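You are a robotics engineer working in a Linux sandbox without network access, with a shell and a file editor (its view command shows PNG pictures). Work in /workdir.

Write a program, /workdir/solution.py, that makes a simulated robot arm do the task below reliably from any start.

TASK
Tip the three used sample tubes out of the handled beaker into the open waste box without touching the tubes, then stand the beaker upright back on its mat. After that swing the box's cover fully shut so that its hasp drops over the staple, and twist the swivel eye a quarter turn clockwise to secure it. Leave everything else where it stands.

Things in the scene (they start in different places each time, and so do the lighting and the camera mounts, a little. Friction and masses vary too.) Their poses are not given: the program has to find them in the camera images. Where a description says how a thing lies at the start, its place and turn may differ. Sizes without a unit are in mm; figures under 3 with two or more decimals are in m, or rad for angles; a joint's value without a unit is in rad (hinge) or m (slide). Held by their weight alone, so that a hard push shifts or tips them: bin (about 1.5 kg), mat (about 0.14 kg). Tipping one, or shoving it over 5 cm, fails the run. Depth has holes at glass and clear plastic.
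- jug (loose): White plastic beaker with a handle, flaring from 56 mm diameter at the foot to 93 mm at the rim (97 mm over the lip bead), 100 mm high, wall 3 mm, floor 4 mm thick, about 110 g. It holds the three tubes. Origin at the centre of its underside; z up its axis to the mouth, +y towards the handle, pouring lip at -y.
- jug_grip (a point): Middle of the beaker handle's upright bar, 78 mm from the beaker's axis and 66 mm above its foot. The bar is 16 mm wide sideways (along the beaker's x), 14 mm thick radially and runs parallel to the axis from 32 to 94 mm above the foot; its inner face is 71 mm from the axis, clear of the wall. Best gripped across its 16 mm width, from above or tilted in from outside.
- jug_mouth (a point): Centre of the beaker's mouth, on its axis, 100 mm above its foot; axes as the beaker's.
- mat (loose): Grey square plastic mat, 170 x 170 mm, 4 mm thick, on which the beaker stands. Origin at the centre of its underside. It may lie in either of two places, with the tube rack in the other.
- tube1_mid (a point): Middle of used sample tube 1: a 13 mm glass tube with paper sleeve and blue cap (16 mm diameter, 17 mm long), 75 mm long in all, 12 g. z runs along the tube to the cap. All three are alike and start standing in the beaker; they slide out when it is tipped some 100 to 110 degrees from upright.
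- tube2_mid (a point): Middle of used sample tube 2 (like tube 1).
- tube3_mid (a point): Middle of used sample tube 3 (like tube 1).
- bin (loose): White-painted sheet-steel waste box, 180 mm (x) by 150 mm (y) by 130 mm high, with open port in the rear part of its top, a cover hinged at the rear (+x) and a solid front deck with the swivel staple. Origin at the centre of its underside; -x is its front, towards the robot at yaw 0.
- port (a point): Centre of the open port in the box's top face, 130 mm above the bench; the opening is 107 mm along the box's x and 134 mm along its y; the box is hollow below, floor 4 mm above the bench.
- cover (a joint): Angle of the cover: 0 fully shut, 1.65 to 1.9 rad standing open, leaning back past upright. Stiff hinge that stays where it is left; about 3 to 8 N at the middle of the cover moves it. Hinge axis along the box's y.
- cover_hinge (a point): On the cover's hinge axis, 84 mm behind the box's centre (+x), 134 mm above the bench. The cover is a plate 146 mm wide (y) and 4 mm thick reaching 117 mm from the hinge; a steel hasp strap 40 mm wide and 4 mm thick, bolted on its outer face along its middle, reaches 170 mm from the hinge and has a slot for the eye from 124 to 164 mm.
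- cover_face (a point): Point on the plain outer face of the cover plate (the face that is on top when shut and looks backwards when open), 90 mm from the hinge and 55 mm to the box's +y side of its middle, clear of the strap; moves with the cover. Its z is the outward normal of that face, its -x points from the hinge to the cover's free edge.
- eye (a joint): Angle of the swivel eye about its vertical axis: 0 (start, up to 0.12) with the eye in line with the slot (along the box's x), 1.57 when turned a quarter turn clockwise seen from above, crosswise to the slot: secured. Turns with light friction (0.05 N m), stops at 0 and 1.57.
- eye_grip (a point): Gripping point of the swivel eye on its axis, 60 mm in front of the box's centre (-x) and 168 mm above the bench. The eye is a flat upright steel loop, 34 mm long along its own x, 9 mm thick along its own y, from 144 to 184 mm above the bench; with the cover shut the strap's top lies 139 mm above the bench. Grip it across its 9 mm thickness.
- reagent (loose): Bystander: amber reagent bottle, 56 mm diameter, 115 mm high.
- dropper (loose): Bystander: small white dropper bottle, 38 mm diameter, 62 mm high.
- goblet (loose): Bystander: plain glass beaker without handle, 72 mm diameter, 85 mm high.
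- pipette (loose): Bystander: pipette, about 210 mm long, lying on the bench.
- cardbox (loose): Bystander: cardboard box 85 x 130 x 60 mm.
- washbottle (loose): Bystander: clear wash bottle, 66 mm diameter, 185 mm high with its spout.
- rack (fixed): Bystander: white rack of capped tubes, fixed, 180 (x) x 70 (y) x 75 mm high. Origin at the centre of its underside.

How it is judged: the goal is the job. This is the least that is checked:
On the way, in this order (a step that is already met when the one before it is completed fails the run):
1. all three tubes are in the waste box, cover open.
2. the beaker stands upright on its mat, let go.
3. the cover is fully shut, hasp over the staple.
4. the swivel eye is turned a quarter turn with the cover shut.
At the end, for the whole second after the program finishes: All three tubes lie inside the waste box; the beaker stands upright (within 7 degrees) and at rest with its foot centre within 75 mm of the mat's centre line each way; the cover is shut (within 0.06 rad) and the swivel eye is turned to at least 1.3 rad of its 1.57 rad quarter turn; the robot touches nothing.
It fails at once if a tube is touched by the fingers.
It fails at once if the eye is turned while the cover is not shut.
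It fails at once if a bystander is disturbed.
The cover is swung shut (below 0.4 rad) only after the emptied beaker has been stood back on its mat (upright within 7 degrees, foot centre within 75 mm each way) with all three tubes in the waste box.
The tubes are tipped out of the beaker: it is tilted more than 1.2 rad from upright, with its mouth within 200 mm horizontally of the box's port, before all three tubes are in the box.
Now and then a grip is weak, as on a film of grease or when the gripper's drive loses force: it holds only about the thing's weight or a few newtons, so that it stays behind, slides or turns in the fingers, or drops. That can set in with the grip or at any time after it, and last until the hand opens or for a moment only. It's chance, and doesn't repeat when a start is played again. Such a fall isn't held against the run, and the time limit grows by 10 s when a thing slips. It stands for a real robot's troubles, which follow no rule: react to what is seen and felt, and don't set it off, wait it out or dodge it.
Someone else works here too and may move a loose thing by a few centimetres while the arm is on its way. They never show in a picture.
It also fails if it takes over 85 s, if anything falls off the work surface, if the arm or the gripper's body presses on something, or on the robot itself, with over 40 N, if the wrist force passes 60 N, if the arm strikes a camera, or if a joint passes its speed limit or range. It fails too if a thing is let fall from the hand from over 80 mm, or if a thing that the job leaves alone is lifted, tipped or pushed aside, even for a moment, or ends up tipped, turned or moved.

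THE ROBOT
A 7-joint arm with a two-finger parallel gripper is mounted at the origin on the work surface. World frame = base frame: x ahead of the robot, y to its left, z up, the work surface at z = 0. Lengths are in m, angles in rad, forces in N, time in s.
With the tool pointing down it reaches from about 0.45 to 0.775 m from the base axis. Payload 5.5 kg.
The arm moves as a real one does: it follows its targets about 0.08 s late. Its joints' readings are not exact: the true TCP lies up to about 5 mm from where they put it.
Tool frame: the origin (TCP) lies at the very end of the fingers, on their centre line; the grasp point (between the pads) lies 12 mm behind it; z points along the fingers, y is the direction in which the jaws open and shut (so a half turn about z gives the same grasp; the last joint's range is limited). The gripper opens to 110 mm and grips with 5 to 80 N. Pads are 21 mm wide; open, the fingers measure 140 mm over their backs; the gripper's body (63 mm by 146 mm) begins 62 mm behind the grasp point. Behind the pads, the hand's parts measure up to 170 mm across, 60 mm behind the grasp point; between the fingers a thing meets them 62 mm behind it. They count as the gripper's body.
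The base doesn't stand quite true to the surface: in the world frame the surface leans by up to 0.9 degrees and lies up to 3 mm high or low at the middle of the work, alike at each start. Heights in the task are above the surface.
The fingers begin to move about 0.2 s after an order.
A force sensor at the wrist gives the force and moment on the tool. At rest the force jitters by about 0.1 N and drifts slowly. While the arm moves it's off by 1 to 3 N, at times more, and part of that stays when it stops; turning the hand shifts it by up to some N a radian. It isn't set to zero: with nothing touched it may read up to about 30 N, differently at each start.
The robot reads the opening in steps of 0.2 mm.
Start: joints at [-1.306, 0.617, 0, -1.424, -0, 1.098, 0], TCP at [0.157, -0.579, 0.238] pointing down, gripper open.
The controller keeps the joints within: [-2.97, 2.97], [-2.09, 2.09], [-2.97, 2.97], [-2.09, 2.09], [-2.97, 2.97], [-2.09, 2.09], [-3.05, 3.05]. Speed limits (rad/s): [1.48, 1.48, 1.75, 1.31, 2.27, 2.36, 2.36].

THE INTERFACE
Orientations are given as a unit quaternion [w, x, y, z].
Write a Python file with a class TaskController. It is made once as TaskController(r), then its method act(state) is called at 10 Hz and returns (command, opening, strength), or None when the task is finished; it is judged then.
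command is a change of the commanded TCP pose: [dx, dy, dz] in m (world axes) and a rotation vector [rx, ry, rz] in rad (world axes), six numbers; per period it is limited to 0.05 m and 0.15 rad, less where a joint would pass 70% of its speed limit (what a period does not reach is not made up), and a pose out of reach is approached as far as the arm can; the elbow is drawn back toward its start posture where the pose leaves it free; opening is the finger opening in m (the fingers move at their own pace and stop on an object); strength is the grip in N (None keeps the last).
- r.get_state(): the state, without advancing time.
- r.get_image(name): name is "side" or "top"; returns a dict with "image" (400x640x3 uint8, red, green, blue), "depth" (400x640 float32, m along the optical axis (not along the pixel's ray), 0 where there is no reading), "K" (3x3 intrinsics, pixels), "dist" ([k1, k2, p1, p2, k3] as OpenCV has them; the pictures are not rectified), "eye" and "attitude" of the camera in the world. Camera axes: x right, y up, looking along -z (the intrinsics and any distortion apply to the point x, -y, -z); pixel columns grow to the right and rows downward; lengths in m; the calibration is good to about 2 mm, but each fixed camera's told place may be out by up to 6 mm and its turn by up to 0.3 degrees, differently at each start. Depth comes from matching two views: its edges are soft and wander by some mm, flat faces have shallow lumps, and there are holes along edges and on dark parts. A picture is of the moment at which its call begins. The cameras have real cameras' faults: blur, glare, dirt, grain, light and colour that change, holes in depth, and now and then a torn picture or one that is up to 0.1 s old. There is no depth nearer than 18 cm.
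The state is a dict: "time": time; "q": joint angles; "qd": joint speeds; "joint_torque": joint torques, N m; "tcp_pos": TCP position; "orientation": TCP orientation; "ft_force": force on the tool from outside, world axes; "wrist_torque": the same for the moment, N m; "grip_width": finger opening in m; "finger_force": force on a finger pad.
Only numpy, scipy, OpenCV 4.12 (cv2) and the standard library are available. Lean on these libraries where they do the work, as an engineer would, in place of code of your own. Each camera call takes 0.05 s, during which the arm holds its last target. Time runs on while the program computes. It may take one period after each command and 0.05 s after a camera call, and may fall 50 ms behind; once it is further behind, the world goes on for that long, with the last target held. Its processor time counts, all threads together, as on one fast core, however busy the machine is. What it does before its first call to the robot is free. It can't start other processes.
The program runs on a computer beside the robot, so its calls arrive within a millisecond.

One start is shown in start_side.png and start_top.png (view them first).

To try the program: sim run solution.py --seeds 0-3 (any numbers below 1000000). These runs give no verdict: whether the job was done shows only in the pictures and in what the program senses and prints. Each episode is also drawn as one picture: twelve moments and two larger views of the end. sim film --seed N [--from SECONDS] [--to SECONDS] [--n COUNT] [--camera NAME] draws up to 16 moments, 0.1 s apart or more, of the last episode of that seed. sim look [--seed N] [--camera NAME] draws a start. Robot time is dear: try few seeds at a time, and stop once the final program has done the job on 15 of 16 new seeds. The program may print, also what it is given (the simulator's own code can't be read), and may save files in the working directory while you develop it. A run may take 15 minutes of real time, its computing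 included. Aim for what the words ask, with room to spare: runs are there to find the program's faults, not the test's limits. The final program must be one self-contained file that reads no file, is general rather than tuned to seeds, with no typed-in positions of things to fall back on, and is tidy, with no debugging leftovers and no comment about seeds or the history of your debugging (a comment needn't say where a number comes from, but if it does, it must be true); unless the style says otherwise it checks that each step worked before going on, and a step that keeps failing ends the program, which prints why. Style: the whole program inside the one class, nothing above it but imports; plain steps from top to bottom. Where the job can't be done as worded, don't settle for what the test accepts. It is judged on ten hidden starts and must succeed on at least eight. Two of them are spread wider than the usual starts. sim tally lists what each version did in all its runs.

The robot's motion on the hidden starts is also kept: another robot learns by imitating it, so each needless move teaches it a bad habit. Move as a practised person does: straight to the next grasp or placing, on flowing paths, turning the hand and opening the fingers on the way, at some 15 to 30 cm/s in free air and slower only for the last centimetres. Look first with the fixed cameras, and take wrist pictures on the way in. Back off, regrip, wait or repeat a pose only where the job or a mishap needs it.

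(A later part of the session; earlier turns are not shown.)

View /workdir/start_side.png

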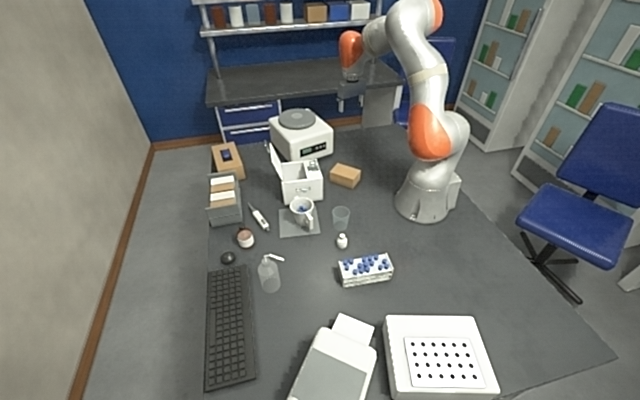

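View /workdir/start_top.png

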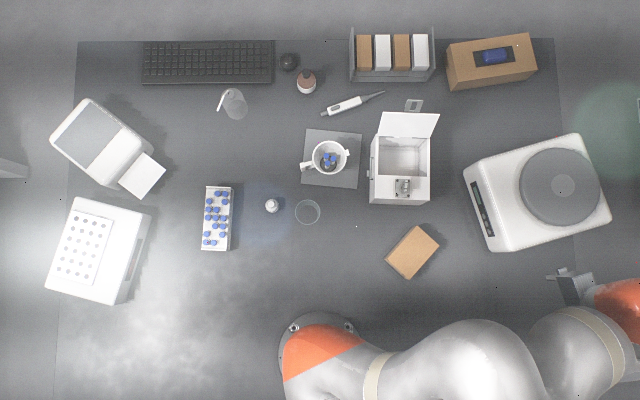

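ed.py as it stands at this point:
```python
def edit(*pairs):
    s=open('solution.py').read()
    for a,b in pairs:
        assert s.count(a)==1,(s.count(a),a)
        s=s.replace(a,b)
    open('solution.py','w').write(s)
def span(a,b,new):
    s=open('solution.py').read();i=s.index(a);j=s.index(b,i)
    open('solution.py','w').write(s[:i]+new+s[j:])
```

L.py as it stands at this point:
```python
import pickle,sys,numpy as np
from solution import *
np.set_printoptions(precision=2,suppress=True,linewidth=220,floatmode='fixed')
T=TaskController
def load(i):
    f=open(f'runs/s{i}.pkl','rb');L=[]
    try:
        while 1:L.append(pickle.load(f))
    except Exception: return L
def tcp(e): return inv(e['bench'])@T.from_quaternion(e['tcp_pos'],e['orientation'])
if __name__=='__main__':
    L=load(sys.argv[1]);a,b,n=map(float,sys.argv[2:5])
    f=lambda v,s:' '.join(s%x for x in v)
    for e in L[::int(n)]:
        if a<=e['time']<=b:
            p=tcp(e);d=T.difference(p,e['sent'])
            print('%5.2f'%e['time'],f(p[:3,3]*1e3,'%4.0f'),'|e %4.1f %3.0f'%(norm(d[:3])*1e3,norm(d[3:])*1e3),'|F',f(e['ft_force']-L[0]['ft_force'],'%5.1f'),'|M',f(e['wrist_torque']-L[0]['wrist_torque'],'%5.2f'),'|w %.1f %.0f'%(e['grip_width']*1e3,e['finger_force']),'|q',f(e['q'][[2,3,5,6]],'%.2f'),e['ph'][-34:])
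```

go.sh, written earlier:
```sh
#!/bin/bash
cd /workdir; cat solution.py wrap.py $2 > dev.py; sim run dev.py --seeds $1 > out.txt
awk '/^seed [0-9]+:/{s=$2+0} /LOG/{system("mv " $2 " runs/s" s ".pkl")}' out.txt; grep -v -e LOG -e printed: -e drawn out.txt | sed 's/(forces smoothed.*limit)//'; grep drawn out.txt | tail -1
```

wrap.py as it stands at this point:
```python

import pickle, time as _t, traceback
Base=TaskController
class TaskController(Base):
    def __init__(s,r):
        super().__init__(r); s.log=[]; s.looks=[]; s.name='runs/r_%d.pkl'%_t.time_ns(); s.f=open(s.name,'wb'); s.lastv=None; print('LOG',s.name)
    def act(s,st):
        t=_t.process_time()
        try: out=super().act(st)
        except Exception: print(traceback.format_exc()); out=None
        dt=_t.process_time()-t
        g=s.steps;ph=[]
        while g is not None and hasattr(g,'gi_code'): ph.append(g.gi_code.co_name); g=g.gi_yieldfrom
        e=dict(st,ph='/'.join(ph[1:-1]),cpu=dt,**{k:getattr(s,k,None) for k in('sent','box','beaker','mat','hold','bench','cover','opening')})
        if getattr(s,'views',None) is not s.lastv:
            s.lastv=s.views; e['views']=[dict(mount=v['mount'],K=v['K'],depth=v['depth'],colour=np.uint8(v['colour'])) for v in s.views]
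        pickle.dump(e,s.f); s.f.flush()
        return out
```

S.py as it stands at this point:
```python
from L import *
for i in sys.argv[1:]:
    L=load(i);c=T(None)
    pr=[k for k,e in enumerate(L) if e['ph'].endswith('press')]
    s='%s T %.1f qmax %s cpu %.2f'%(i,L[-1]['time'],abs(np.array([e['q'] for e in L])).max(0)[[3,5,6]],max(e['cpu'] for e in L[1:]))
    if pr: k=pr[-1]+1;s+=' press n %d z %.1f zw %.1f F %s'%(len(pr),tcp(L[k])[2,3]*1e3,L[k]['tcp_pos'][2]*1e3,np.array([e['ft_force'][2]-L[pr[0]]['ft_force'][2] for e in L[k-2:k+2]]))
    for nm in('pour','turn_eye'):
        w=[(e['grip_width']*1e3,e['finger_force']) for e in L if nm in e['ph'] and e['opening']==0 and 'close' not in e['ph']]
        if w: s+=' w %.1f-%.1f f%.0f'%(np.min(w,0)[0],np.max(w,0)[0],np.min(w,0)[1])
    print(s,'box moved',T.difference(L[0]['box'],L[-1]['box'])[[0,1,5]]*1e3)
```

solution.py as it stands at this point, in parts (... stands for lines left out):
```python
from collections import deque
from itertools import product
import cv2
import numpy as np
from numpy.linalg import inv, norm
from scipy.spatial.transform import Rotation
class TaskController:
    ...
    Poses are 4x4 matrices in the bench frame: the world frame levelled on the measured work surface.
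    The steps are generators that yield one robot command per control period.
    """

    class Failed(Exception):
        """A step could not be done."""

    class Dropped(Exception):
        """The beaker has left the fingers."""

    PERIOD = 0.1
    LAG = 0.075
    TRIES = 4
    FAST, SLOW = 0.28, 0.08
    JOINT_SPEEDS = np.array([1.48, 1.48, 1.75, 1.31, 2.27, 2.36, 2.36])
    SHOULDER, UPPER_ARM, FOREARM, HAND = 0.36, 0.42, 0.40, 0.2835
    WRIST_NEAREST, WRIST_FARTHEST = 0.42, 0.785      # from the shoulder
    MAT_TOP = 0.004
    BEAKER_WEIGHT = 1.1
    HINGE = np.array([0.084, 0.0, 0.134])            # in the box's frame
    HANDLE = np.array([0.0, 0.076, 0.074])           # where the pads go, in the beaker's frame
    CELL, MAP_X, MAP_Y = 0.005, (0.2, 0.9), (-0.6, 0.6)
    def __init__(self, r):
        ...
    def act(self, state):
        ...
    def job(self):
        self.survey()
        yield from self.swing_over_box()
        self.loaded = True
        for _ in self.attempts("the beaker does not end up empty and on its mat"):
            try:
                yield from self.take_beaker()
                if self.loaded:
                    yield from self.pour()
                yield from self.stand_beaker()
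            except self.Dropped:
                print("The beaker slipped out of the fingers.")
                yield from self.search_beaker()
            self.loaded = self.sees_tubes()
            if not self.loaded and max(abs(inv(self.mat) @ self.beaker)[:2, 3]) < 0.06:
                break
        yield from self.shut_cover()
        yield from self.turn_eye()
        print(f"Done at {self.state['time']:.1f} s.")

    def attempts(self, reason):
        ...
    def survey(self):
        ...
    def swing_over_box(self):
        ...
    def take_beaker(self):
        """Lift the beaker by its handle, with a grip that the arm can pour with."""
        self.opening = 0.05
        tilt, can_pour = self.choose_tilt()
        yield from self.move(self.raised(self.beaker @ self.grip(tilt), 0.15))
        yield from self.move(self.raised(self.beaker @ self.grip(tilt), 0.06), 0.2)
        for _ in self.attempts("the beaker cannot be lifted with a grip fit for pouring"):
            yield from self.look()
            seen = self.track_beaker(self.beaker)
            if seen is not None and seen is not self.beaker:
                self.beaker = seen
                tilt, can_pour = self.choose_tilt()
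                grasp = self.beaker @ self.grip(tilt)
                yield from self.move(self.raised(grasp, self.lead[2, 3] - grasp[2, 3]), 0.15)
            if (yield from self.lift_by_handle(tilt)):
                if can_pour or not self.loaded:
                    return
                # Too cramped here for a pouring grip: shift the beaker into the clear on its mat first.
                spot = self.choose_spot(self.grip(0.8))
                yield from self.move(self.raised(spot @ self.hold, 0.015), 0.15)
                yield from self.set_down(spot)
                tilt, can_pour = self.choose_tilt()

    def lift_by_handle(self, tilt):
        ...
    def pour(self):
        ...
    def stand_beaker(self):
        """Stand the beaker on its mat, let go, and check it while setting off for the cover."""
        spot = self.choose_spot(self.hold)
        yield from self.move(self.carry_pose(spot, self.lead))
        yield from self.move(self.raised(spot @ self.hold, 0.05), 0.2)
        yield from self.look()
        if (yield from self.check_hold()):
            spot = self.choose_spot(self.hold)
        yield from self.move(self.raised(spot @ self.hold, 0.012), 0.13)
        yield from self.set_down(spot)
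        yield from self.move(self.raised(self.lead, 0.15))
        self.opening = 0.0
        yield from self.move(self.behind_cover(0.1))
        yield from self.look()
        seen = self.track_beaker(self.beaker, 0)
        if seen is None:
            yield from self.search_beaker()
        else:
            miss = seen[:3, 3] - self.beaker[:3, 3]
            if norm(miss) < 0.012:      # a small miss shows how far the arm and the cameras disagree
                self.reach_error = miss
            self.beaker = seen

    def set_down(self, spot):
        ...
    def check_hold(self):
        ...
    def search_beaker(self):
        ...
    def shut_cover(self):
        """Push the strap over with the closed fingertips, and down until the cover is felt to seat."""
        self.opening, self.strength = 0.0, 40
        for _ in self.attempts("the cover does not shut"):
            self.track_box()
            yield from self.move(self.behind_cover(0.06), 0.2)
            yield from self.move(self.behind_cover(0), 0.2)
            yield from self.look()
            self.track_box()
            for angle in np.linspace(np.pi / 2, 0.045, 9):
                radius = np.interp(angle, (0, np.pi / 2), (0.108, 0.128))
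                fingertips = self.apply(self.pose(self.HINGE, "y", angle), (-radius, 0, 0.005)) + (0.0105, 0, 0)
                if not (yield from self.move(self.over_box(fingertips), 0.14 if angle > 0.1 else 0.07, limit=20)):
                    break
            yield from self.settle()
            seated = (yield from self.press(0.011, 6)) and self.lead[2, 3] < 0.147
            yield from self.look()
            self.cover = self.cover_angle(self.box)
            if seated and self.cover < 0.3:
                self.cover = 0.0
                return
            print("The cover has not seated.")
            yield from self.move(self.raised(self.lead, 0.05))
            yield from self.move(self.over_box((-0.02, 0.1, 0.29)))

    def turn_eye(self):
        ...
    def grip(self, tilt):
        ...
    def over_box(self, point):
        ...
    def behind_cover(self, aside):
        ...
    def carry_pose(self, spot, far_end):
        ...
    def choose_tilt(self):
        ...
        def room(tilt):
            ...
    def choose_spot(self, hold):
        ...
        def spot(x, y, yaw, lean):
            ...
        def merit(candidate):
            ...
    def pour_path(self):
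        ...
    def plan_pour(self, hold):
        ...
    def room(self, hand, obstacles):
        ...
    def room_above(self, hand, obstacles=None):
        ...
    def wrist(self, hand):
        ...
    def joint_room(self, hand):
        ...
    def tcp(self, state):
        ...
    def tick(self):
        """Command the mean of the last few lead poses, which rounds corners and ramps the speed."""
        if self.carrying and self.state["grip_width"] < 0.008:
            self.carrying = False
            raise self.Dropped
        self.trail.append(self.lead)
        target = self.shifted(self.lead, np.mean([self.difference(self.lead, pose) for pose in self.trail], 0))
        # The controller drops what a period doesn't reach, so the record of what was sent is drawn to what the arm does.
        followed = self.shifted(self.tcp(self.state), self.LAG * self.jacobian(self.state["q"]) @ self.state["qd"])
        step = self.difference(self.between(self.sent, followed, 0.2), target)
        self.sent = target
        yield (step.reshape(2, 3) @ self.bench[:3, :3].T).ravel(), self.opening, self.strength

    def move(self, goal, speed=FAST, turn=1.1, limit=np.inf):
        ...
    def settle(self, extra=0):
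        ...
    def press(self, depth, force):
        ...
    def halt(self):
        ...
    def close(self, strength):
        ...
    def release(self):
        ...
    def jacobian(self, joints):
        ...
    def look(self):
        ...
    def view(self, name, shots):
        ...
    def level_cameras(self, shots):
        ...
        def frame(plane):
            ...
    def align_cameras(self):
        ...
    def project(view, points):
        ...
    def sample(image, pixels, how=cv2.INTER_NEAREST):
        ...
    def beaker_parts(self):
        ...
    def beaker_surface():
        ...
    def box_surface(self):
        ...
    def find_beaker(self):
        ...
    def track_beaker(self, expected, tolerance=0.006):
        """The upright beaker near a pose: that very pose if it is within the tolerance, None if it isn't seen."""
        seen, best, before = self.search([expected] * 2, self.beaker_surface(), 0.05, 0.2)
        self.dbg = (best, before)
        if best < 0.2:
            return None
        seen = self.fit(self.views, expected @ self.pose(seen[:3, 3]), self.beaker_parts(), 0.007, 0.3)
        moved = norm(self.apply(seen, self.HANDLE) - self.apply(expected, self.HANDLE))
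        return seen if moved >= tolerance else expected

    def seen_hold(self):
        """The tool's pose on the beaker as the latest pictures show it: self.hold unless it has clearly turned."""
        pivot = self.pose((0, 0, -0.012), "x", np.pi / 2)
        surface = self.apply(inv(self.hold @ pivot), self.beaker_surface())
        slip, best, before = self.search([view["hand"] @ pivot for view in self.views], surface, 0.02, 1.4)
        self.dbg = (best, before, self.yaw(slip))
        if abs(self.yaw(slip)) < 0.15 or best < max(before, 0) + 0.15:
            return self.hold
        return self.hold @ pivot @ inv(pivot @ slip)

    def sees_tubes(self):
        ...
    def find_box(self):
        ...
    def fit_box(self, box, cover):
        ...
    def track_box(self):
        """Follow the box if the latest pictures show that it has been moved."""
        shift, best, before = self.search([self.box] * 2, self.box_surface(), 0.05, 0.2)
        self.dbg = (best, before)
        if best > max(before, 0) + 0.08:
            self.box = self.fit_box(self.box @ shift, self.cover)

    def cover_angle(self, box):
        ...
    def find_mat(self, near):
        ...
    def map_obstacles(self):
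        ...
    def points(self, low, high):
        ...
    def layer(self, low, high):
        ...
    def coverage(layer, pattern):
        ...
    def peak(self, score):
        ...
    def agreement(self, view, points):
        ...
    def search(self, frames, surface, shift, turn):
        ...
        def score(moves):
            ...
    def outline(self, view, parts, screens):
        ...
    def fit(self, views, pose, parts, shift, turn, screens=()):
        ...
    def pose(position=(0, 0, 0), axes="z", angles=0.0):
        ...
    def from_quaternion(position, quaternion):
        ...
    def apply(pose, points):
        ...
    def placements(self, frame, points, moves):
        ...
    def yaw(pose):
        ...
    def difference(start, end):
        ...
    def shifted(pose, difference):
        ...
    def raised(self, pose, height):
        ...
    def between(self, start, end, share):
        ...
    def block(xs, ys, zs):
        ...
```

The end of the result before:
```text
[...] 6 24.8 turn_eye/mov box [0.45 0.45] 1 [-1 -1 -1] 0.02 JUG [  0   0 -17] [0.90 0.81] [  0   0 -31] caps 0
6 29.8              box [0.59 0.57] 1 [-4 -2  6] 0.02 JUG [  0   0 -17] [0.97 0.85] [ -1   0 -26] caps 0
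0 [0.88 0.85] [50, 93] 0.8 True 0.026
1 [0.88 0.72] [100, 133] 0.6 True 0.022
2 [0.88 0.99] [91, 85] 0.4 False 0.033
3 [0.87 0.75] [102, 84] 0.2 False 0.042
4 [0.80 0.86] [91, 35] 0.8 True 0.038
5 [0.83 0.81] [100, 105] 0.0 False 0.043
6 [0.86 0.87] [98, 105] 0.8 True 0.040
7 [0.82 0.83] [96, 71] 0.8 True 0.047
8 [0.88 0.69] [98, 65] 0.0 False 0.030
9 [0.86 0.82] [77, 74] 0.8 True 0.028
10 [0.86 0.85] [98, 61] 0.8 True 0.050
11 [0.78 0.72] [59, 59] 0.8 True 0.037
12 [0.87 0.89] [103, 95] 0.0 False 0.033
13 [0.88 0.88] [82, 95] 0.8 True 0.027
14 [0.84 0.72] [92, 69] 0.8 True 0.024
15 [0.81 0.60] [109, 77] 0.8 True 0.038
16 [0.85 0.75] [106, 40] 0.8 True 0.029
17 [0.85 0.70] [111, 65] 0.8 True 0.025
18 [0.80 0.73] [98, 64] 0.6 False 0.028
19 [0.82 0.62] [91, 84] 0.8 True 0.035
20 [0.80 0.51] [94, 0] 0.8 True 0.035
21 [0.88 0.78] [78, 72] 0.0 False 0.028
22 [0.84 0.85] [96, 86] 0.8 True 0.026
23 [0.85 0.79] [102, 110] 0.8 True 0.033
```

```bash
cd /workdir; python3 - <<'E'
from ed import *
import re
s=open('solution.py').read();open('solution.py','w').write(re.sub(r' *self\.dbg = .*\n','',s))
edit(("""        if best > max(before, 0) + 0.08:
            self.box = self.fit_box(self.box @ shift, self.cover)
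""","""        seen = self.fit_box(self.box @ shift, self.cover)
        if best > 0.25 and norm(self.difference(self.box, seen) * (1, 1, 0, 0, 0, 0.07)) > 0.003:
            self.box = seen
"""),("shift, best, before = self.search([self.box]","shift, best, _ = self.search([self.box]"),
("< 0.15 or best < max(before, 0) + 0.15","< 0.25 or best < max(before, 0.1) + 0.15"),
("""        if best < 0.2:
            return None
""","""        if best < 0.25:
            return expected if before > -0.1 else None
"""),
("that very pose if it is within the tolerance, None if it isn't seen.","that very pose if it is hidden or within the tolerance, None if it is gone."),
("""            if seen is not None and seen is not self.beaker:
""","""            if seen is None:
                raise self.Lost
            if seen is not self.beaker:
"""),
("""        self.opening = 0.0
        yield from self.move(self.behind_cover(0.1))
""",""),
("""            yield from self.search_beaker()
        else:
            miss = seen[:3, 3] - self.beaker[:3, 3]
            if norm(miss) < 0.012:      # a small miss shows how far the arm and the cameras disagree
                self.reach_error = miss
            self.beaker = seen
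""","""            raise self.Lost
        miss = seen[:3, 3] - self.beaker[:3, 3]
        if norm(miss) < 0.012:      # a small miss shows how far the arm and the cameras disagree
            self.reach_error = miss
        self.beaker = seen
"""),
("and check it while setting off for the cover.","and check on the way up that it stands."),
("""            yield from self.move(self.behind_cover(0.06), 0.2)
""","""            yield from self.move(self.behind_cover(0.11))
            yield from self.look()
            self.track_box()
            yield from self.move(self.behind_cover(0.07), 0.2)
"""),
("class Dropped","class Lost"),("The beaker has left the fingers.","The beaker is not where it should be."),
("except self.Dropped","except self.Lost"),("raise self.Dropped","raise self.Lost"),
("The beaker slipped out of the fingers.","The beaker is not where it should be."),
("""        self.opening, self.strength = 0.0, 40
""","""        self.opening, self.strength = 0.0, 40
"""))
E
sed -i "s/s.lastv=s.views; /s.lastv=s.views; e['re']=s.reach_error; /" wrap.py
sed -i "s/print(s,'box moved'/print(s,'re',[e['re'] for e in L if 're' in e][-1][:2]*1e3,'box moved'/" S.py
./go.sh 3-4;  python3 S.py 3 4; sim tally | tail -2; python3 L.py 4 5 18 1
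```

```text
seed 3: ran (35.04 s, 0.24 s of it while the program computed)
  peaks : {'wrist_N': 25.35, 'joint_speed': 0.57}; upsets: ['bin was moved 25 mm at 13.0 s']
    Done at 33.7 s.
seed 4: ran (33.05 s, 0.25 s of it while the program computed)
  peaks : {'wrist_N': 14.11, 'joint_speed': 0.59}
    Done at 31.8 s.
2 run
seed 4 drawn, picture: /workdir/pics/film_33_4.png
3 T 33.7 qmax [2.05 1.80 2.70] cpu 0.09 press n 20 z 137.4 zw 139.1 F [ 1.31  1.28 19.99  0.25] w 15.5-15.5 f75 w 8.8-9.0 f30 re [-3.09 -1.48] box moved [-12.46  21.06  -0.00]
4 T 31.8 qmax [2.03 1.52 2.19] cpu 0.10 press n 17 z 138.4 zw 139.0 F [ 0.81  0.65  8.69 -0.54] w 15.7-15.7 f75 w 8.8-8.8 f30 re [-3.82 -2.31] box moved [0.00 0.00 0.00]
version 4, dev.py: 2 runs, on seeds 3-4; peak wrist force 25 N, highest fall 76 mm, largest shift of a thing to be left alone 0 mm
The program as it stands hasn't run.
 5.05  553  402  176 |e 33.0   0 |F   1.1   1.3   0.1 |M  0.02 -0.03  0.02 |w 50.0 0 |q 0.26 -1.13 1.15 1.75 take_beaker/look
 5.20  553  402  154 |e 25.7   0 |F   0.9  -0.2   1.2 |M -0.02 -0.06  0.01 |w 50.0 0 |q 0.25 -1.14 1.11 1.74 take_beaker/lift_by_handle/move
 5.35  553  402  138 |e 21.2   0 |F  -0.1  -0.3   1.3 |M  0.01 -0.03  0.01 |w 50.0 0 |q 0.23 -1.15 1.09 1.74 take_beaker/lift_by_handle/move
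 5.45  553  402  125 |e 17.4   1 |F   0.2  -0.6  -1.1 |M -0.01 -0.03  0.01 |w 50.0 0 |q 0.22 -1.15 1.06 1.74 take_beaker/lift_by_handle/move
 5.55  553  402  114 |e 18.4   1 |F   0.6  -0.1  -0.8 |M -0.01 -0.01  0.02 |w 50.0 0 |q 0.21 -1.16 1.05 1.74 take_beaker/lift_by_handle/move
 5.65  553  402  104 |e 20.4   0 |F   0.9   0.3   0.6 |M -0.02 -0.02  0.01 |w 50.0 0 |q 0.20 -1.16 1.03 1.73 take_beaker/lift_by_handle/move
 5.75  553  402   93 |e 17.7   0 |F   1.3  -0.1   0.7 |M  0.00 -0.02  0.01 |w 50.0 0 |q 0.19 -1.16 1.01 1.73 take_beaker/lift_by_handle/settle
 5.85  553  402   82 |e 12.7   0 |F  -0.1  -0.6  -0.6 |M -0.03 -0.04  0.02 |w 50.0 0 |q 0.18 -1.16 0.99 1.73 take_beaker/lift_by_handle/settle
 5.95  553  402   73 |e  7.5   1 |F   0.2  -0.7  -0.8 |M -0.03 -0.02  0.00 |w 50.0 0 |q 0.17 -1.16 0.98 1.72 take_beaker/lift_by_handle/settle
 6.05  553  402   68 |e  2.4   0 |F   1.1   0.0  -0.9 |M -0.01 -0.02  0.01 |w 50.0 0 |q 0.17 -1.16 0.97 1.72 take_beaker/lift_by_handle/close
 6.15  553  402   66 |e  0.3   0 |F   0.8  -0.3  -0.8 |M -0.02 -0.02  0.01 |w 50.0 0 |q 0.16 -1.16 0.97 1.72 take_beaker/lift_by_handle/close
 6.25  553  402   66 |e  0.1   0 |F   0.7  -0.4  -0.1 |M -0.01 -0.03  0.01 |w 50.0 0 |q 0.15 -1.16 0.97 1.71 take_beaker/lift_by_handle/close
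 6.35  554  402   66 |e  0.2   0 |F   0.8  -0.1  -0.1 |M  0.02 -0.05  0.01 |w 24.0 0 |q 0.15 -1.16 0.97 1.71 take_beaker/lift_by_handle/close
 6.45  554  402   66 |e  0.1   0 |F   0.3  -0.6   0.9 |M -0.07  0.02 -0.02 |w 15.7 75 |q 0.14 -1.16 0.97 1.71 take_beaker/lift_by_handle/close
 6.55  554  402   66 |e  1.9   0 |F   0.1  -0.6   1.2 |M -0.06  0.04 -0.03 |w 15.7 75 |q 0.14 -1.16 0.97 1.70 take_beaker/lift_by_handle/move
 6.65  553  402   67 |e  5.3   0 |F   0.7  -0.7  -1.7 |M  0.05  0.01 -0.00 |w 15.7 75 |q 0.13 -1.16 0.97 1.70 take_beaker/lift_by_handle/move
 6.75  553  402   69 |e  8.4   0 |F   0.5  -0.3  -1.5 |M  0.05  0.01  0.00 |w 15.7 75 |q 0.13 -1.16 0.97 1.70 take_beaker/lift_by_handle/move
 6.85  553  402   74 |e 11.0   0 |F   0.7  -0.0  -1.8 |M  0.06  0.01  0.00 |w 15.7 75 |q 0.12 -1.16 0.98 1.69 take_beaker/lift_by_handle/move
 6.95  553  402   79 |e  9.7  27 |F   1.1   0.3  -0.9 |M  0.06  0.04 -0.00 |w 15.7 75 |q 0.12 -1.16 0.99 1.69 take_beaker/move
 7.05  553  401   85 |e 11.0  72 |F   1.1   0.4  -0.5 |M  0.10 -0.01 -0.00 |w 15.7 75 |q 0.12 -1.17 0.99 1.68 take_beaker/move
 7.15  549  398   89 |e 17.1 119 |F   1.5  -0.5  -1.1 |M  0.09 -0.01 -0.00 |w 15.7 75 |q 0.12 -1.19 0.99 1.64 take_beaker/move
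 7.25  543  391   89 |e 20.6 139 |F   1.3   0.2  -1.2 |M  0.09 -0.03  0.01 |w 15.7 75 |q 0.13 -1.22 0.97 1.59 take_beaker/set_down/move
 7.35  535  383   86 |e 18.0 114 |F   1.7  -0.7  -0.7 |M  0.05  0.03  0.01 |w 15.7 75 |q 0.14 -1.27 0.94 1.51 take_beaker/set_down/move
 7.45  528  376   82 |e 12.7  70 |F   0.4  -0.7  -1.4 |M  0.01  0.06  0.03 |w 15.7 75 |q 0.15 -1.31 0.92 1.45 take_beaker/set_down/move
 7.55  524  371   77 |e  7.8  23 |F   1.0  -0.9  -0.6 |M  0.01  0.05  0.03 |w 15.7 75 |q 0.15 -1.34 0.89 1.41 take_beaker/set_down/settle
 7.65  522  369   73 |e  5.3   3 |F   0.9  -0.1  -1.2 |M -0.00  0.05  0.04 |w 15.7 75 |q 0.15 -1.35 0.88 1.39 take_beaker/set_down/settle
 7.75  522  369   69 |e  3.1   1 |F   1.4  -0.5  -1.7 |M  0.05  0.04  0.02 |w 15.7 75 |q 0.15 -1.35 0.88 1.38 take_beaker/set_down/settle
 7.85  522  369   67 |e  1.0   1 |F   1.6  -0.4  -1.5 |M  0.04  0.01  0.04 |w 15.7 75 |q 0.14 -1.35 0.87 1.38 take_beaker/set_down/release
 7.95  522  369   66 |e  0.1   1 |F   0.9   0.1   0.5 |M  0.02 -0.02  0.02 |w 15.7 75 |q 0.13 -1.35 0.87 1.37 take_beaker/set_down/release
 8.05  522  369   66 |e  0.1   0 |F   0.9  -0.2   0.8 |M -0.02  0.01  0.01 |w 15.7 75 |q 0.13 -1.35 0.87 1.37 take_beaker/set_down/release
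 8.15  522  369   66 |e  0.1   0 |F   1.4  -0.3  -0.0 |M -0.02 -0.06  0.04 |w 39.8 0 |q 0.12 -1.35 0.87 1.37 take_beaker/look
 8.30  522  369   66 |e  0.3  26 |F   1.5  -0.1  -0.0 |M -0.02 -0.04  0.03 |w 49.6 0 |q 0.12 -1.35 0.87 1.36 take_beaker/lift_by_handle/move
 8.45  522  369   66 |e  0.6  67 |F   1.4  -0.6  -0.0 |M -0.03 -0.05  0.03 |w 50.0 0 |q 0.11 -1.35 0.87 1.37 take_beaker/lift_by_handle/move
 8.55  522  368   66 |e  1.1 108 |F   1.2  -0.9  -0.4 |M -0.00 -0.03  0.02 |w 50.0 0 |q 0.08 -1.36 0.85 1.39 take_beaker/lift_by_handle/move
 8.65  522  368   66 |e  1.6 147 |F   1.7  -1.2  -0.2 |M  0.05  0.05  0.02 |w 50.0 0 |q 0.04 -1.38 0.83 1.44 take_beaker/lift_by_handle/move
 8.75  523  367   66 |e  1.9 161 |F   1.3  -0.7  -0.7 |M  0.11  0.15 -0.00 |w 50.0 0 |q -0.02 -1.39 0.81 1.51 take_beaker/lift_by_handle/move
 8.85  524  367   67 |e  2.1 160 |F   0.4   0.1   0.0 |M  0.22  0.28 -0.01 |w 50.0 0 |q -0.09 -1.41 0.79 1.59 take_beaker/lift_by_handle/move
 8.95  524  366   67 |e  2.1 161 |F   1.6   0.3   0.2 |M  0.33  0.36 -0.02 |w 50.0 0 |q -0.16 -1.42 0.78 1.67 take_beaker/lift_by_handle/move
 9.05  525  366   68 |e  2.1 167 |F   0.0  -0.2   0.8 |M  0.40  0.46 -0.05 |w 50.0 0 |q -0.23 -1.43 0.77 1.75 take_beaker/lift_by_handle/move
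 9.15  526  365   68 |e  1.9 155 |F   1.1  -0.3   1.3 |M  0.48  0.53 -0.04 |w 50.0 0 |q -0.30 -1.44 0.78 1.84 take_beaker/lift_by_handle/move
 9.25  527  365   69 |e  1.6 121 |F   0.8  -0.3  -0.4 |M  0.59  0.65 -0.06 |w 50.0 0 |q -0.37 -1.44 0.79 1.92 take_beaker/lift_by_handle/settle
 9.35  527  364   69 |e  1.2  79 |F   0.1   0.4   0.6 |M  0.64  0.70 -0.05 |w 50.0 0 |q -0.42 -1.43 0.80 1.98 take_beaker/lift_by_handle/settle
 9.45  528  364   70 |e  0.8  33 |F   0.2   0.4   0.2 |M  0.67  0.74 -0.05 |w 50.0 0 |q -0.45 -1.43 0.81 2.02 take_beaker/lift_by_handle/settle
 9.55  528  364   70 |e  0.6   8 |F   0.3   0.4   0.2 |M  0.70  0.75 -0.06 |w 50.0 0 |q -0.46 -1.42 0.82 2.04 take_beaker/lift_by_handle/close
 9.65  528  364   70 |e  0.4   2 |F   0.6  -0.2   0.3 |M  0.68  0.74 -0.07 |w 50.0 0 |q -0.46 -1.42 0.82 2.04 take_beaker/lift_by_handle/close
 9.75  528  364   70 |e  0.4   1 |F   0.7  -0.1   0.3 |M  0.68  0.74 -0.07 |w 50.0 0 |q -0.46 -1.42 0.82 2.04 take_beaker/lift_by_handle/close
 9.85  528  364   70 |e  0.4   1 |F   0.6  -0.3   0.2 |M  0.68  0.73 -0.06 |w 24.0 0 |q -0.46 -1.42 0.82 2.04 take_beaker/lift_by_handle/close
 9.95  528  364   70 |e  0.4   1 |F   0.1  -0.4   1.5 |M  0.54  0.56 -0.14 |w 15.7 75 |q -0.46 -1.42 0.82 2.04 take_beaker/lift_by_handle/close
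10.05  528  364   70 |e  1.7   1 |F  -0.4  -0.0   2.3 |M  0.51  0.53 -0.13 |w 15.7 75 |q -0.46 -1.42 0.82 2.04 take_beaker/lift_by_handle/move
10.15  528  364   70 |e  5.2   1 |F   0.2  -0.1  -1.4 |M  0.87  0.99 -0.07 |w 15.7 75 |q -0.46 -1.42 0.82 2.04 take_beaker/lift_by_handle/move
10.25  528  364   73 |e  8.3   1 |F   0.7   0.5  -1.7 |M  0.85  0.97 -0.08 |w 15.7 75 |q -0.46 -1.43 0.83 2.04 take_beaker/lift_by_handle/move
10.35  528  364   77 |e 10.9   0 |F   0.3   0.2  -2.1 |M  0.85  0.96 -0.07 |w 15.7 75 |q -0.46 -1.43 0.83 2.04 take_beaker/lift_by_handle/move
10.45  528  364   83 |e 17.7   0 |F   0.3   0.3  -1.7 |M  0.86  0.97 -0.08 |w 15.7 75 |q -0.46 -1.43 0.84 2.03 pour/move
10.55  528  363   92 |e 27.3   0 |F  -0.2   0.1  -2.3 |M  0.88  0.99 -0.07 |w 15.7 75 |q -0.46 -1.43 0.85 2.02 pour/move
10.65  528  363  106 |e 37.7   0 |F  -0.2  -0.8  -2.4 |M  0.88  1.00 -0.08 |w 15.7 75 |q -0.46 -1.44 0.86 2.01 pour/move
10.75  528  364  126 |e 42.3  23 |F   0.6  -1.6  -3.4 |M  0.88  1.01 -0.07 |w 15.7 75 |q -0.46 -1.44 0.88 1.99 pour/move
10.85  528  362  150 |e 40.1  61 |F   0.4   1.9  -1.7 |M  0.92  0.95  0.01 |w 15.7 75 |q -0.46 -1.45 0.91 1.96 pour/move
10.95  527  353  172 |e 39.9 101 |F   1.6   1.7   0.1 |M  0.90  0.88  0.01 |w 15.7 75 |q -0.47 -1.48 0.92 1.95 pour/move
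11.05  526  336  188 |e 46.1 142 |F  -0.3   3.3   0.6 |M  0.87  0.85 -0.01 |w 15.7 75 |q -0.47 -1.51 0.91 1.94 pour/move
11.15  524  313  197 |e 50.4 160 |F   1.3   1.3   0.3 |M  0.85  0.79  0.02 |w 15.7 75 |q -0.47 -1.57 0.88 1.95 pour/move
11.25  521  284  202 |e 50.7 163 |F   0.1   0.4  -1.7 |M  0.79  0.78 -0.06 |w 15.7 75 |q -0.47 -1.63 0.85 1.96 pour/move
11.35  519  256  206 |e 50.7 163 |F  -0.8   0.3  -2.6 |M  0.71  0.71 -0.07 |w 15.7 75 |q -0.47 -1.69 0.81 1.95 pour/move
11.45  516  227  210 |e 50.7 163 |F   1.5   1.8  -2.1 |M  0.68  0.66 -0.06 |w 15.7 75 |q -0.46 -1.74 0.77 1.94 pour/move
11.55  513  198  215 |e 49.8 160 |F  -0.0   1.3  -2.0 |M  0.60  0.62 -0.07 |w 15.7 75 |q -0.45 -1.79 0.74 1.92 pour/move
11.65  511  170  219 |e 48.0 154 |F   1.1   0.9  -1.8 |M  0.53  0.55 -0.05 |w 15.7 75 |q -0.44 -1.83 0.72 1.88 pour/move
11.75  508  142  223 |e 42.4 136 |F   1.2   1.3  -2.3 |M  0.44  0.51 -0.06 |w 15.7 75 |q -0.42 -1.86 0.70 1.83 pour/move
11.85  506  117  227 |e 31.9 103 |F  -0.1  -1.8  -0.8 |M  0.32  0.48 -0.07 |w 15.7 75 |q -0.40 -1.89 0.69 1.78 pour/look
12.00  504   96  231 |e 23.4  75 |F   0.6   1.1  -1.5 |M  0.44  0.46 -0.01 |w 15.7 75 |q -0.39 -1.91 0.68 1.72 pour/move
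12.15  502   82  233 |e 20.1  64 |F  -0.4   2.2  -1.5 |M  0.41  0.44 -0.00 |w 15.7 75 |q -0.37 -1.91 0.68 1.68 pour/move
12.25  501   70  235 |e 20.8  67 |F   0.4   1.3  -2.0 |M  0.23  0.43 -0.05 |w 15.7 75 |q -0.37 -1.92 0.69 1.64 pour/move
12.35  500   59  236 |e 21.6  69 |F   0.9   0.5  -0.6 |M  0.21  0.42 -0.04 |w 15.7 75 |q -0.36 -1.92 0.69 1.61 pour/look
12.50  499   46  238 |e 18.6  67 |F  -0.6   1.6  -1.8 |M  0.29  0.40 -0.01 |w 15.7 75 |q -0.35 -1.92 0.70 1.56 pour/move
12.65  498   35  240 |e 14.4  73 |F   0.7   2.6  -1.7 |M  0.22  0.39  0.01 |w 15.7 75 |q -0.34 -1.93 0.71 1.52 pour/move
12.75  497   26  242 |e 10.7  85 |F  -1.2   0.6  -1.3 |M  0.03  0.40 -0.04 |w 15.7 75 |q -0.32 -1.93 0.71 1.46 pour/move
12.85  496   19  243 |e 10.5 109 |F  -0.2   0.4  -1.9 |M -0.06  0.42 -0.03 |w 15.7 75 |q -0.29 -1.94 0.71 1.39 pour/move
12.95  495   14  245 |e 11.5 120 |F  -0.3   0.6  -1.8 |M -0.12  0.44  0.00 |w 15.7 75 |q -0.26 -1.95 0.71 1.29 pour/move
13.05  494    8  247 |e  9.8 103 |F  -0.5   0.7  -1.1 |M -0.28  0.48  0.01 |w 15.7 75 |q -0.23 -1.96 0.72 1.17 pour/look
13.20  493    2  249 |e  8.7  90 |F   0.3   2.2  -2.0 |M -0.31  0.49  0.06 |w 15.7 75 |q -0.19 -1.96 0.74 1.06 pour/move
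13.35  493   -3  251 |e 10.1  94 |F  -1.4   2.7  -1.2 |M -0.40  0.50  0.06 |w 15.7 75 |q -0.17 -1.97 0.77 0.97 pour/move
13.45  492   -8  251 |e 12.2 105 |F   0.4   0.9  -1.5 |M -0.56  0.53  0.04 |w 15.7 75 |q -0.15 -1.97 0.79 0.89 pour/move
13.55  490  -15  252 |e 14.3 121 |F   0.1   0.4  -1.8 |M -0.66  0.54  0.07 |w 15.7 75 |q -0.13 -1.97 0.83 0.80 pour/move
13.65  489  -23  252 |e 15.7 130 |F  -0.8   1.2  -2.5 |M -0.75  0.56  0.09 |w 15.7 75 |q -0.12 -1.97 0.88 0.71 pour/move
13.75  487  -32  252 |e 16.2 132 |F  -0.7  -0.5  -2.3 |M -0.90  0.57  0.10 |w 15.7 75 |q -0.12 -1.96 0.94 0.62 pour/move
13.85  486  -41  252 |e 16.4 130 |F   0.1  -0.0  -2.2 |M -1.01  0.59  0.10 |w 15.7 75 |q -0.11 -1.95 1.01 0.55 pour/move
13.95  484  -50  251 |e 17.2 134 |F  -0.3   0.1  -2.8 |M -1.12  0.60  0.13 |w 15.7 75 |q -0.10 -1.94 1.08 0.48 pour/move
14.05  483  -59  249 |e 17.2 133 |F  -0.2   1.5  -2.1 |M -1.22  0.61  0.14 |w 15.7 75 |q -0.09 -1.92 1.14 0.43 pour/move
14.15  481  -69  247 |e 16.2 127 |F   0.7   1.3  -2.4 |M -1.33  0.62  0.13 |w 15.7 75 |q -0.07 -1.90 1.21 0.38 pour/move
14.25  479  -78  245 |e 15.0 120 |F   0.2  -0.3  -3.1 |M -1.42  0.63  0.17 |w 15.7 75 |q -0.06 -1.88 1.28 0.34 pour/move
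14.35  478  -87  243 |e 14.4 117 |F  -0.9   0.4  -3.0 |M -1.48  0.64  0.18 |w 15.7 75 |q -0.05 -1.86 1.33 0.31 pour/move
14.45  476  -94  241 |e 14.3 116 |F   0.4  -0.9  -1.6 |M -1.53  0.63  0.18 |w 15.7 75 |q -0.03 -1.84 1.39 0.29 pour/move
14.55  475 -102  239 |e 12.1 100 |F  -0.0   0.6  -2.0 |M -1.56  0.60  0.19 |w 15.7 75 |q -0.01 -1.81 1.44 0.28 pour/settle
14.65  474 -109  237 |e  8.6  72 |F  -0.0   0.4  -2.7 |M -1.58  0.60  0.19 |w 15.7 75 |q 0.02 -1.79 1.48 0.27 pour/settle
14.75  473 -115  236 |e  5.1  43 |F   0.5  -0.2  -3.0 |M -1.55  0.45 -0.02 |w 15.7 75 |q 0.04 -1.77 1.51 0.27 pour/settle
14.85  472 -118  235 |e  1.6  14 |F  -0.1  -0.2  -3.0 |M -1.64  0.60  0.21 |w 15.7 75 |q 0.06 -1.75 1.52 0.27 pour/settle
14.95  472 -119  234 |e  0.2   2 |F  -0.2   0.1  -3.1 |M -1.64  0.60  0.21 |w 15.7 75 |q 0.08 -1.75 1.52 0.27 pour/settle
15.05  472 -119  235 |e  0.2   1 |F   0.1   0.3  -2.7 |M -1.63  0.59  0.20 |w 15.7 75 |q 0.10 -1.75 1.52 0.28 pour/settle
15.15  472 -119  235 |e  0.2   1 |F  -0.0   0.3  -2.7 |M -1.63  0.59  0.20 |w 15.7 75 |q 0.11 -1.75 1.51 0.28 pour/look
15.30  472 -119  235 |e  2.9  24 |F   0.1   0.5  -2.8 |M -1.63  0.58  0.20 |w 15.7 75 |q 0.13 -1.75 1.50 0.29 pour/move
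15.45  472 -118  235 |e  8.0  66 |F  -0.2   0.1  -2.7 |M -1.66  0.61  0.20 |w 15.7 75 |q 0.14 -1.75 1.49 0.29 pour/move
15.55  473 -115  235 |e 13.4 109 |F  -0.2  -0.8  -3.5 |M -1.65  0.60  0.18 |w 15.7 75 |q 0.15 -1.77 1.46 0.30 pour/move
15.65  474 -108  237 |e 18.8 152 |F  -0.2  -0.0  -3.3 |M -1.61  0.59  0.18 |w 15.7 75 |q 0.15 -1.79 1.41 0.31 pour/move
15.75  476  -99  240 |e 21.9 175 |F  -1.3  -1.1  -3.6 |M -1.55  0.61  0.18 |w 15.7 75 |q 0.16 -1.82 1.34 0.33 pour/move
15.85  478  -87  243 |e 23.6 186 |F  -0.4  -0.7  -2.1 |M -1.44  0.59  0.14 |w 15.7 75 |q 0.16 -1.86 1.25 0.37 pour/move
15.95  480  -74  246 |e 21.5 167 |F   0.2  -0.5  -3.7 |M -1.34  0.58  0.14 |w 15.7 75 |q 0.16 -1.89 1.17 0.42 pour/move
16.05  482  -61  249 |e 19.3 153 |F  -1.6   0.3  -2.7 |M -1.16  0.56  0.14 |w 15.7 75 |q 0.15 -1.92 1.08 0.47 pour/move
16.15  484  -50  250 |e 18.1 146 |F  -0.4   0.1  -1.6 |M -1.10  0.56  0.13 |w 15.7 75 |q 0.15 -1.94 1.01 0.54 pour/move
16.25  486  -40  252 |e 16.0 132 |F  -1.3   0.1  -1.7 |M -0.98  0.56  0.10 |w 15.7 75 |q 0.15 -1.95 0.94 0.62 pour/move
16.35  487  -31  252 |e 15.4 129 |F  -0.7   0.8  -2.2 |M -0.84  0.52  0.10 |w 15.7 75 |q 0.14 -1.96 0.88 0.70 pour/move
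16.45  489  -22  252 |e 14.5 124 |F  -0.1   0.6  -1.7 |M -0.75  0.52  0.08 |w 15.7 75 |q 0.14 -1.97 0.83 0.80 pour/move
16.55  490  -14  251 |e 12.5 115 |F  -0.2  -1.1  -1.5 |M -0.62  0.50  0.06 |w 15.7 75 |q 0.13 -1.97 0.78 0.90 pour/move
16.65  492   -7  251 |e 10.8 106 |F   0.9   0.3  -1.9 |M -0.50  0.47  0.05 |w 15.7 75 |q 0.11 -1.97 0.75 1.01 pour/move
16.75  493   -0  250 |e 11.1 115 |F   0.1   0.5  -1.9 |M -0.41  0.45  0.03 |w 15.7 75 |q 0.09 -1.97 0.72 1.11 pour/move
16.85  494    5  248 |e 11.6 120 |F  -0.6   0.7  -1.0 |M -0.34  0.45  0.01 |w 15.7 75 |q 0.07 -1.96 0.70 1.22 pour/move
16.95  495   11  246 |e  9.9 103 |F  -0.1   1.0  -0.9 |M -0.20  0.42  0.01 |w 15.7 75 |q 0.05 -1.95 0.69 1.35 pour/move
17.05  496   17  244 |e 12.6  88 |F   0.7   1.8  -0.9 |M -0.03  0.39  0.00 |w 15.7 75 |q 0.02 -1.94 0.69 1.46 stand_beaker/move
17.15  497   23  243 |e 19.3  86 |F  -0.3   0.2  -1.0 |M -0.04  0.39 -0.04 |w 15.7 75 |q 0.00 -1.93 0.70 1.56 stand_beaker/move
17.25  498   33  241 |e 26.5  92 |F   0.4  -1.0  -1.0 |M  0.03  0.37 -0.04 |w 15.7 75 |q -0.01 -1.93 0.70 1.64 stand_beaker/move
17.35  500   46  239 |e 35.2 114 |F   0.6   0.2  -0.3 |M  0.10  0.38 -0.05 |w 15.7 75 |q -0.02 -1.92 0.70 1.71 stand_beaker/move
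17.45  501   65  236 |e 39.7 128 |F  -0.1  -1.6  -2.5 |M  0.12  0.39 -0.05 |w 15.7 75 |q -0.03 -1.92 0.70 1.78 stand_beaker/move
17.55  503   87  232 |e 41.3 133 |F  -0.5   0.7  -0.7 |M  0.25  0.42 -0.04 |w 15.7 75 |q -0.04 -1.91 0.70 1.85 stand_beaker/move
17.65  505  110  229 |e 43.3 140 |F   1.0  -1.2  -0.7 |M  0.32  0.43 -0.05 |w 15.7 75 |q -0.05 -1.89 0.71 1.93 stand_beaker/move
17.75  508  134  225 |e 45.7 147 |F   2.3  -0.3  -0.2 |M  0.38  0.48 -0.07 |w 15.7 75 |q -0.06 -1.87 0.73 1.99 stand_beaker/move
17.85  510  159  221 |e 47.8 154 |F   0.0  -0.7  -0.8 |M  0.46  0.52 -0.07 |w 15.7 75 |q -0.07 -1.84 0.76 2.05 stand_beaker/move
17.95  512  186  217 |e 49.1 158 |F   1.5   0.7  -0.8 |M  0.51  0.54 -0.06 |w 15.7 75 |q -0.08 -1.81 0.79 2.10 stand_beaker/move
```

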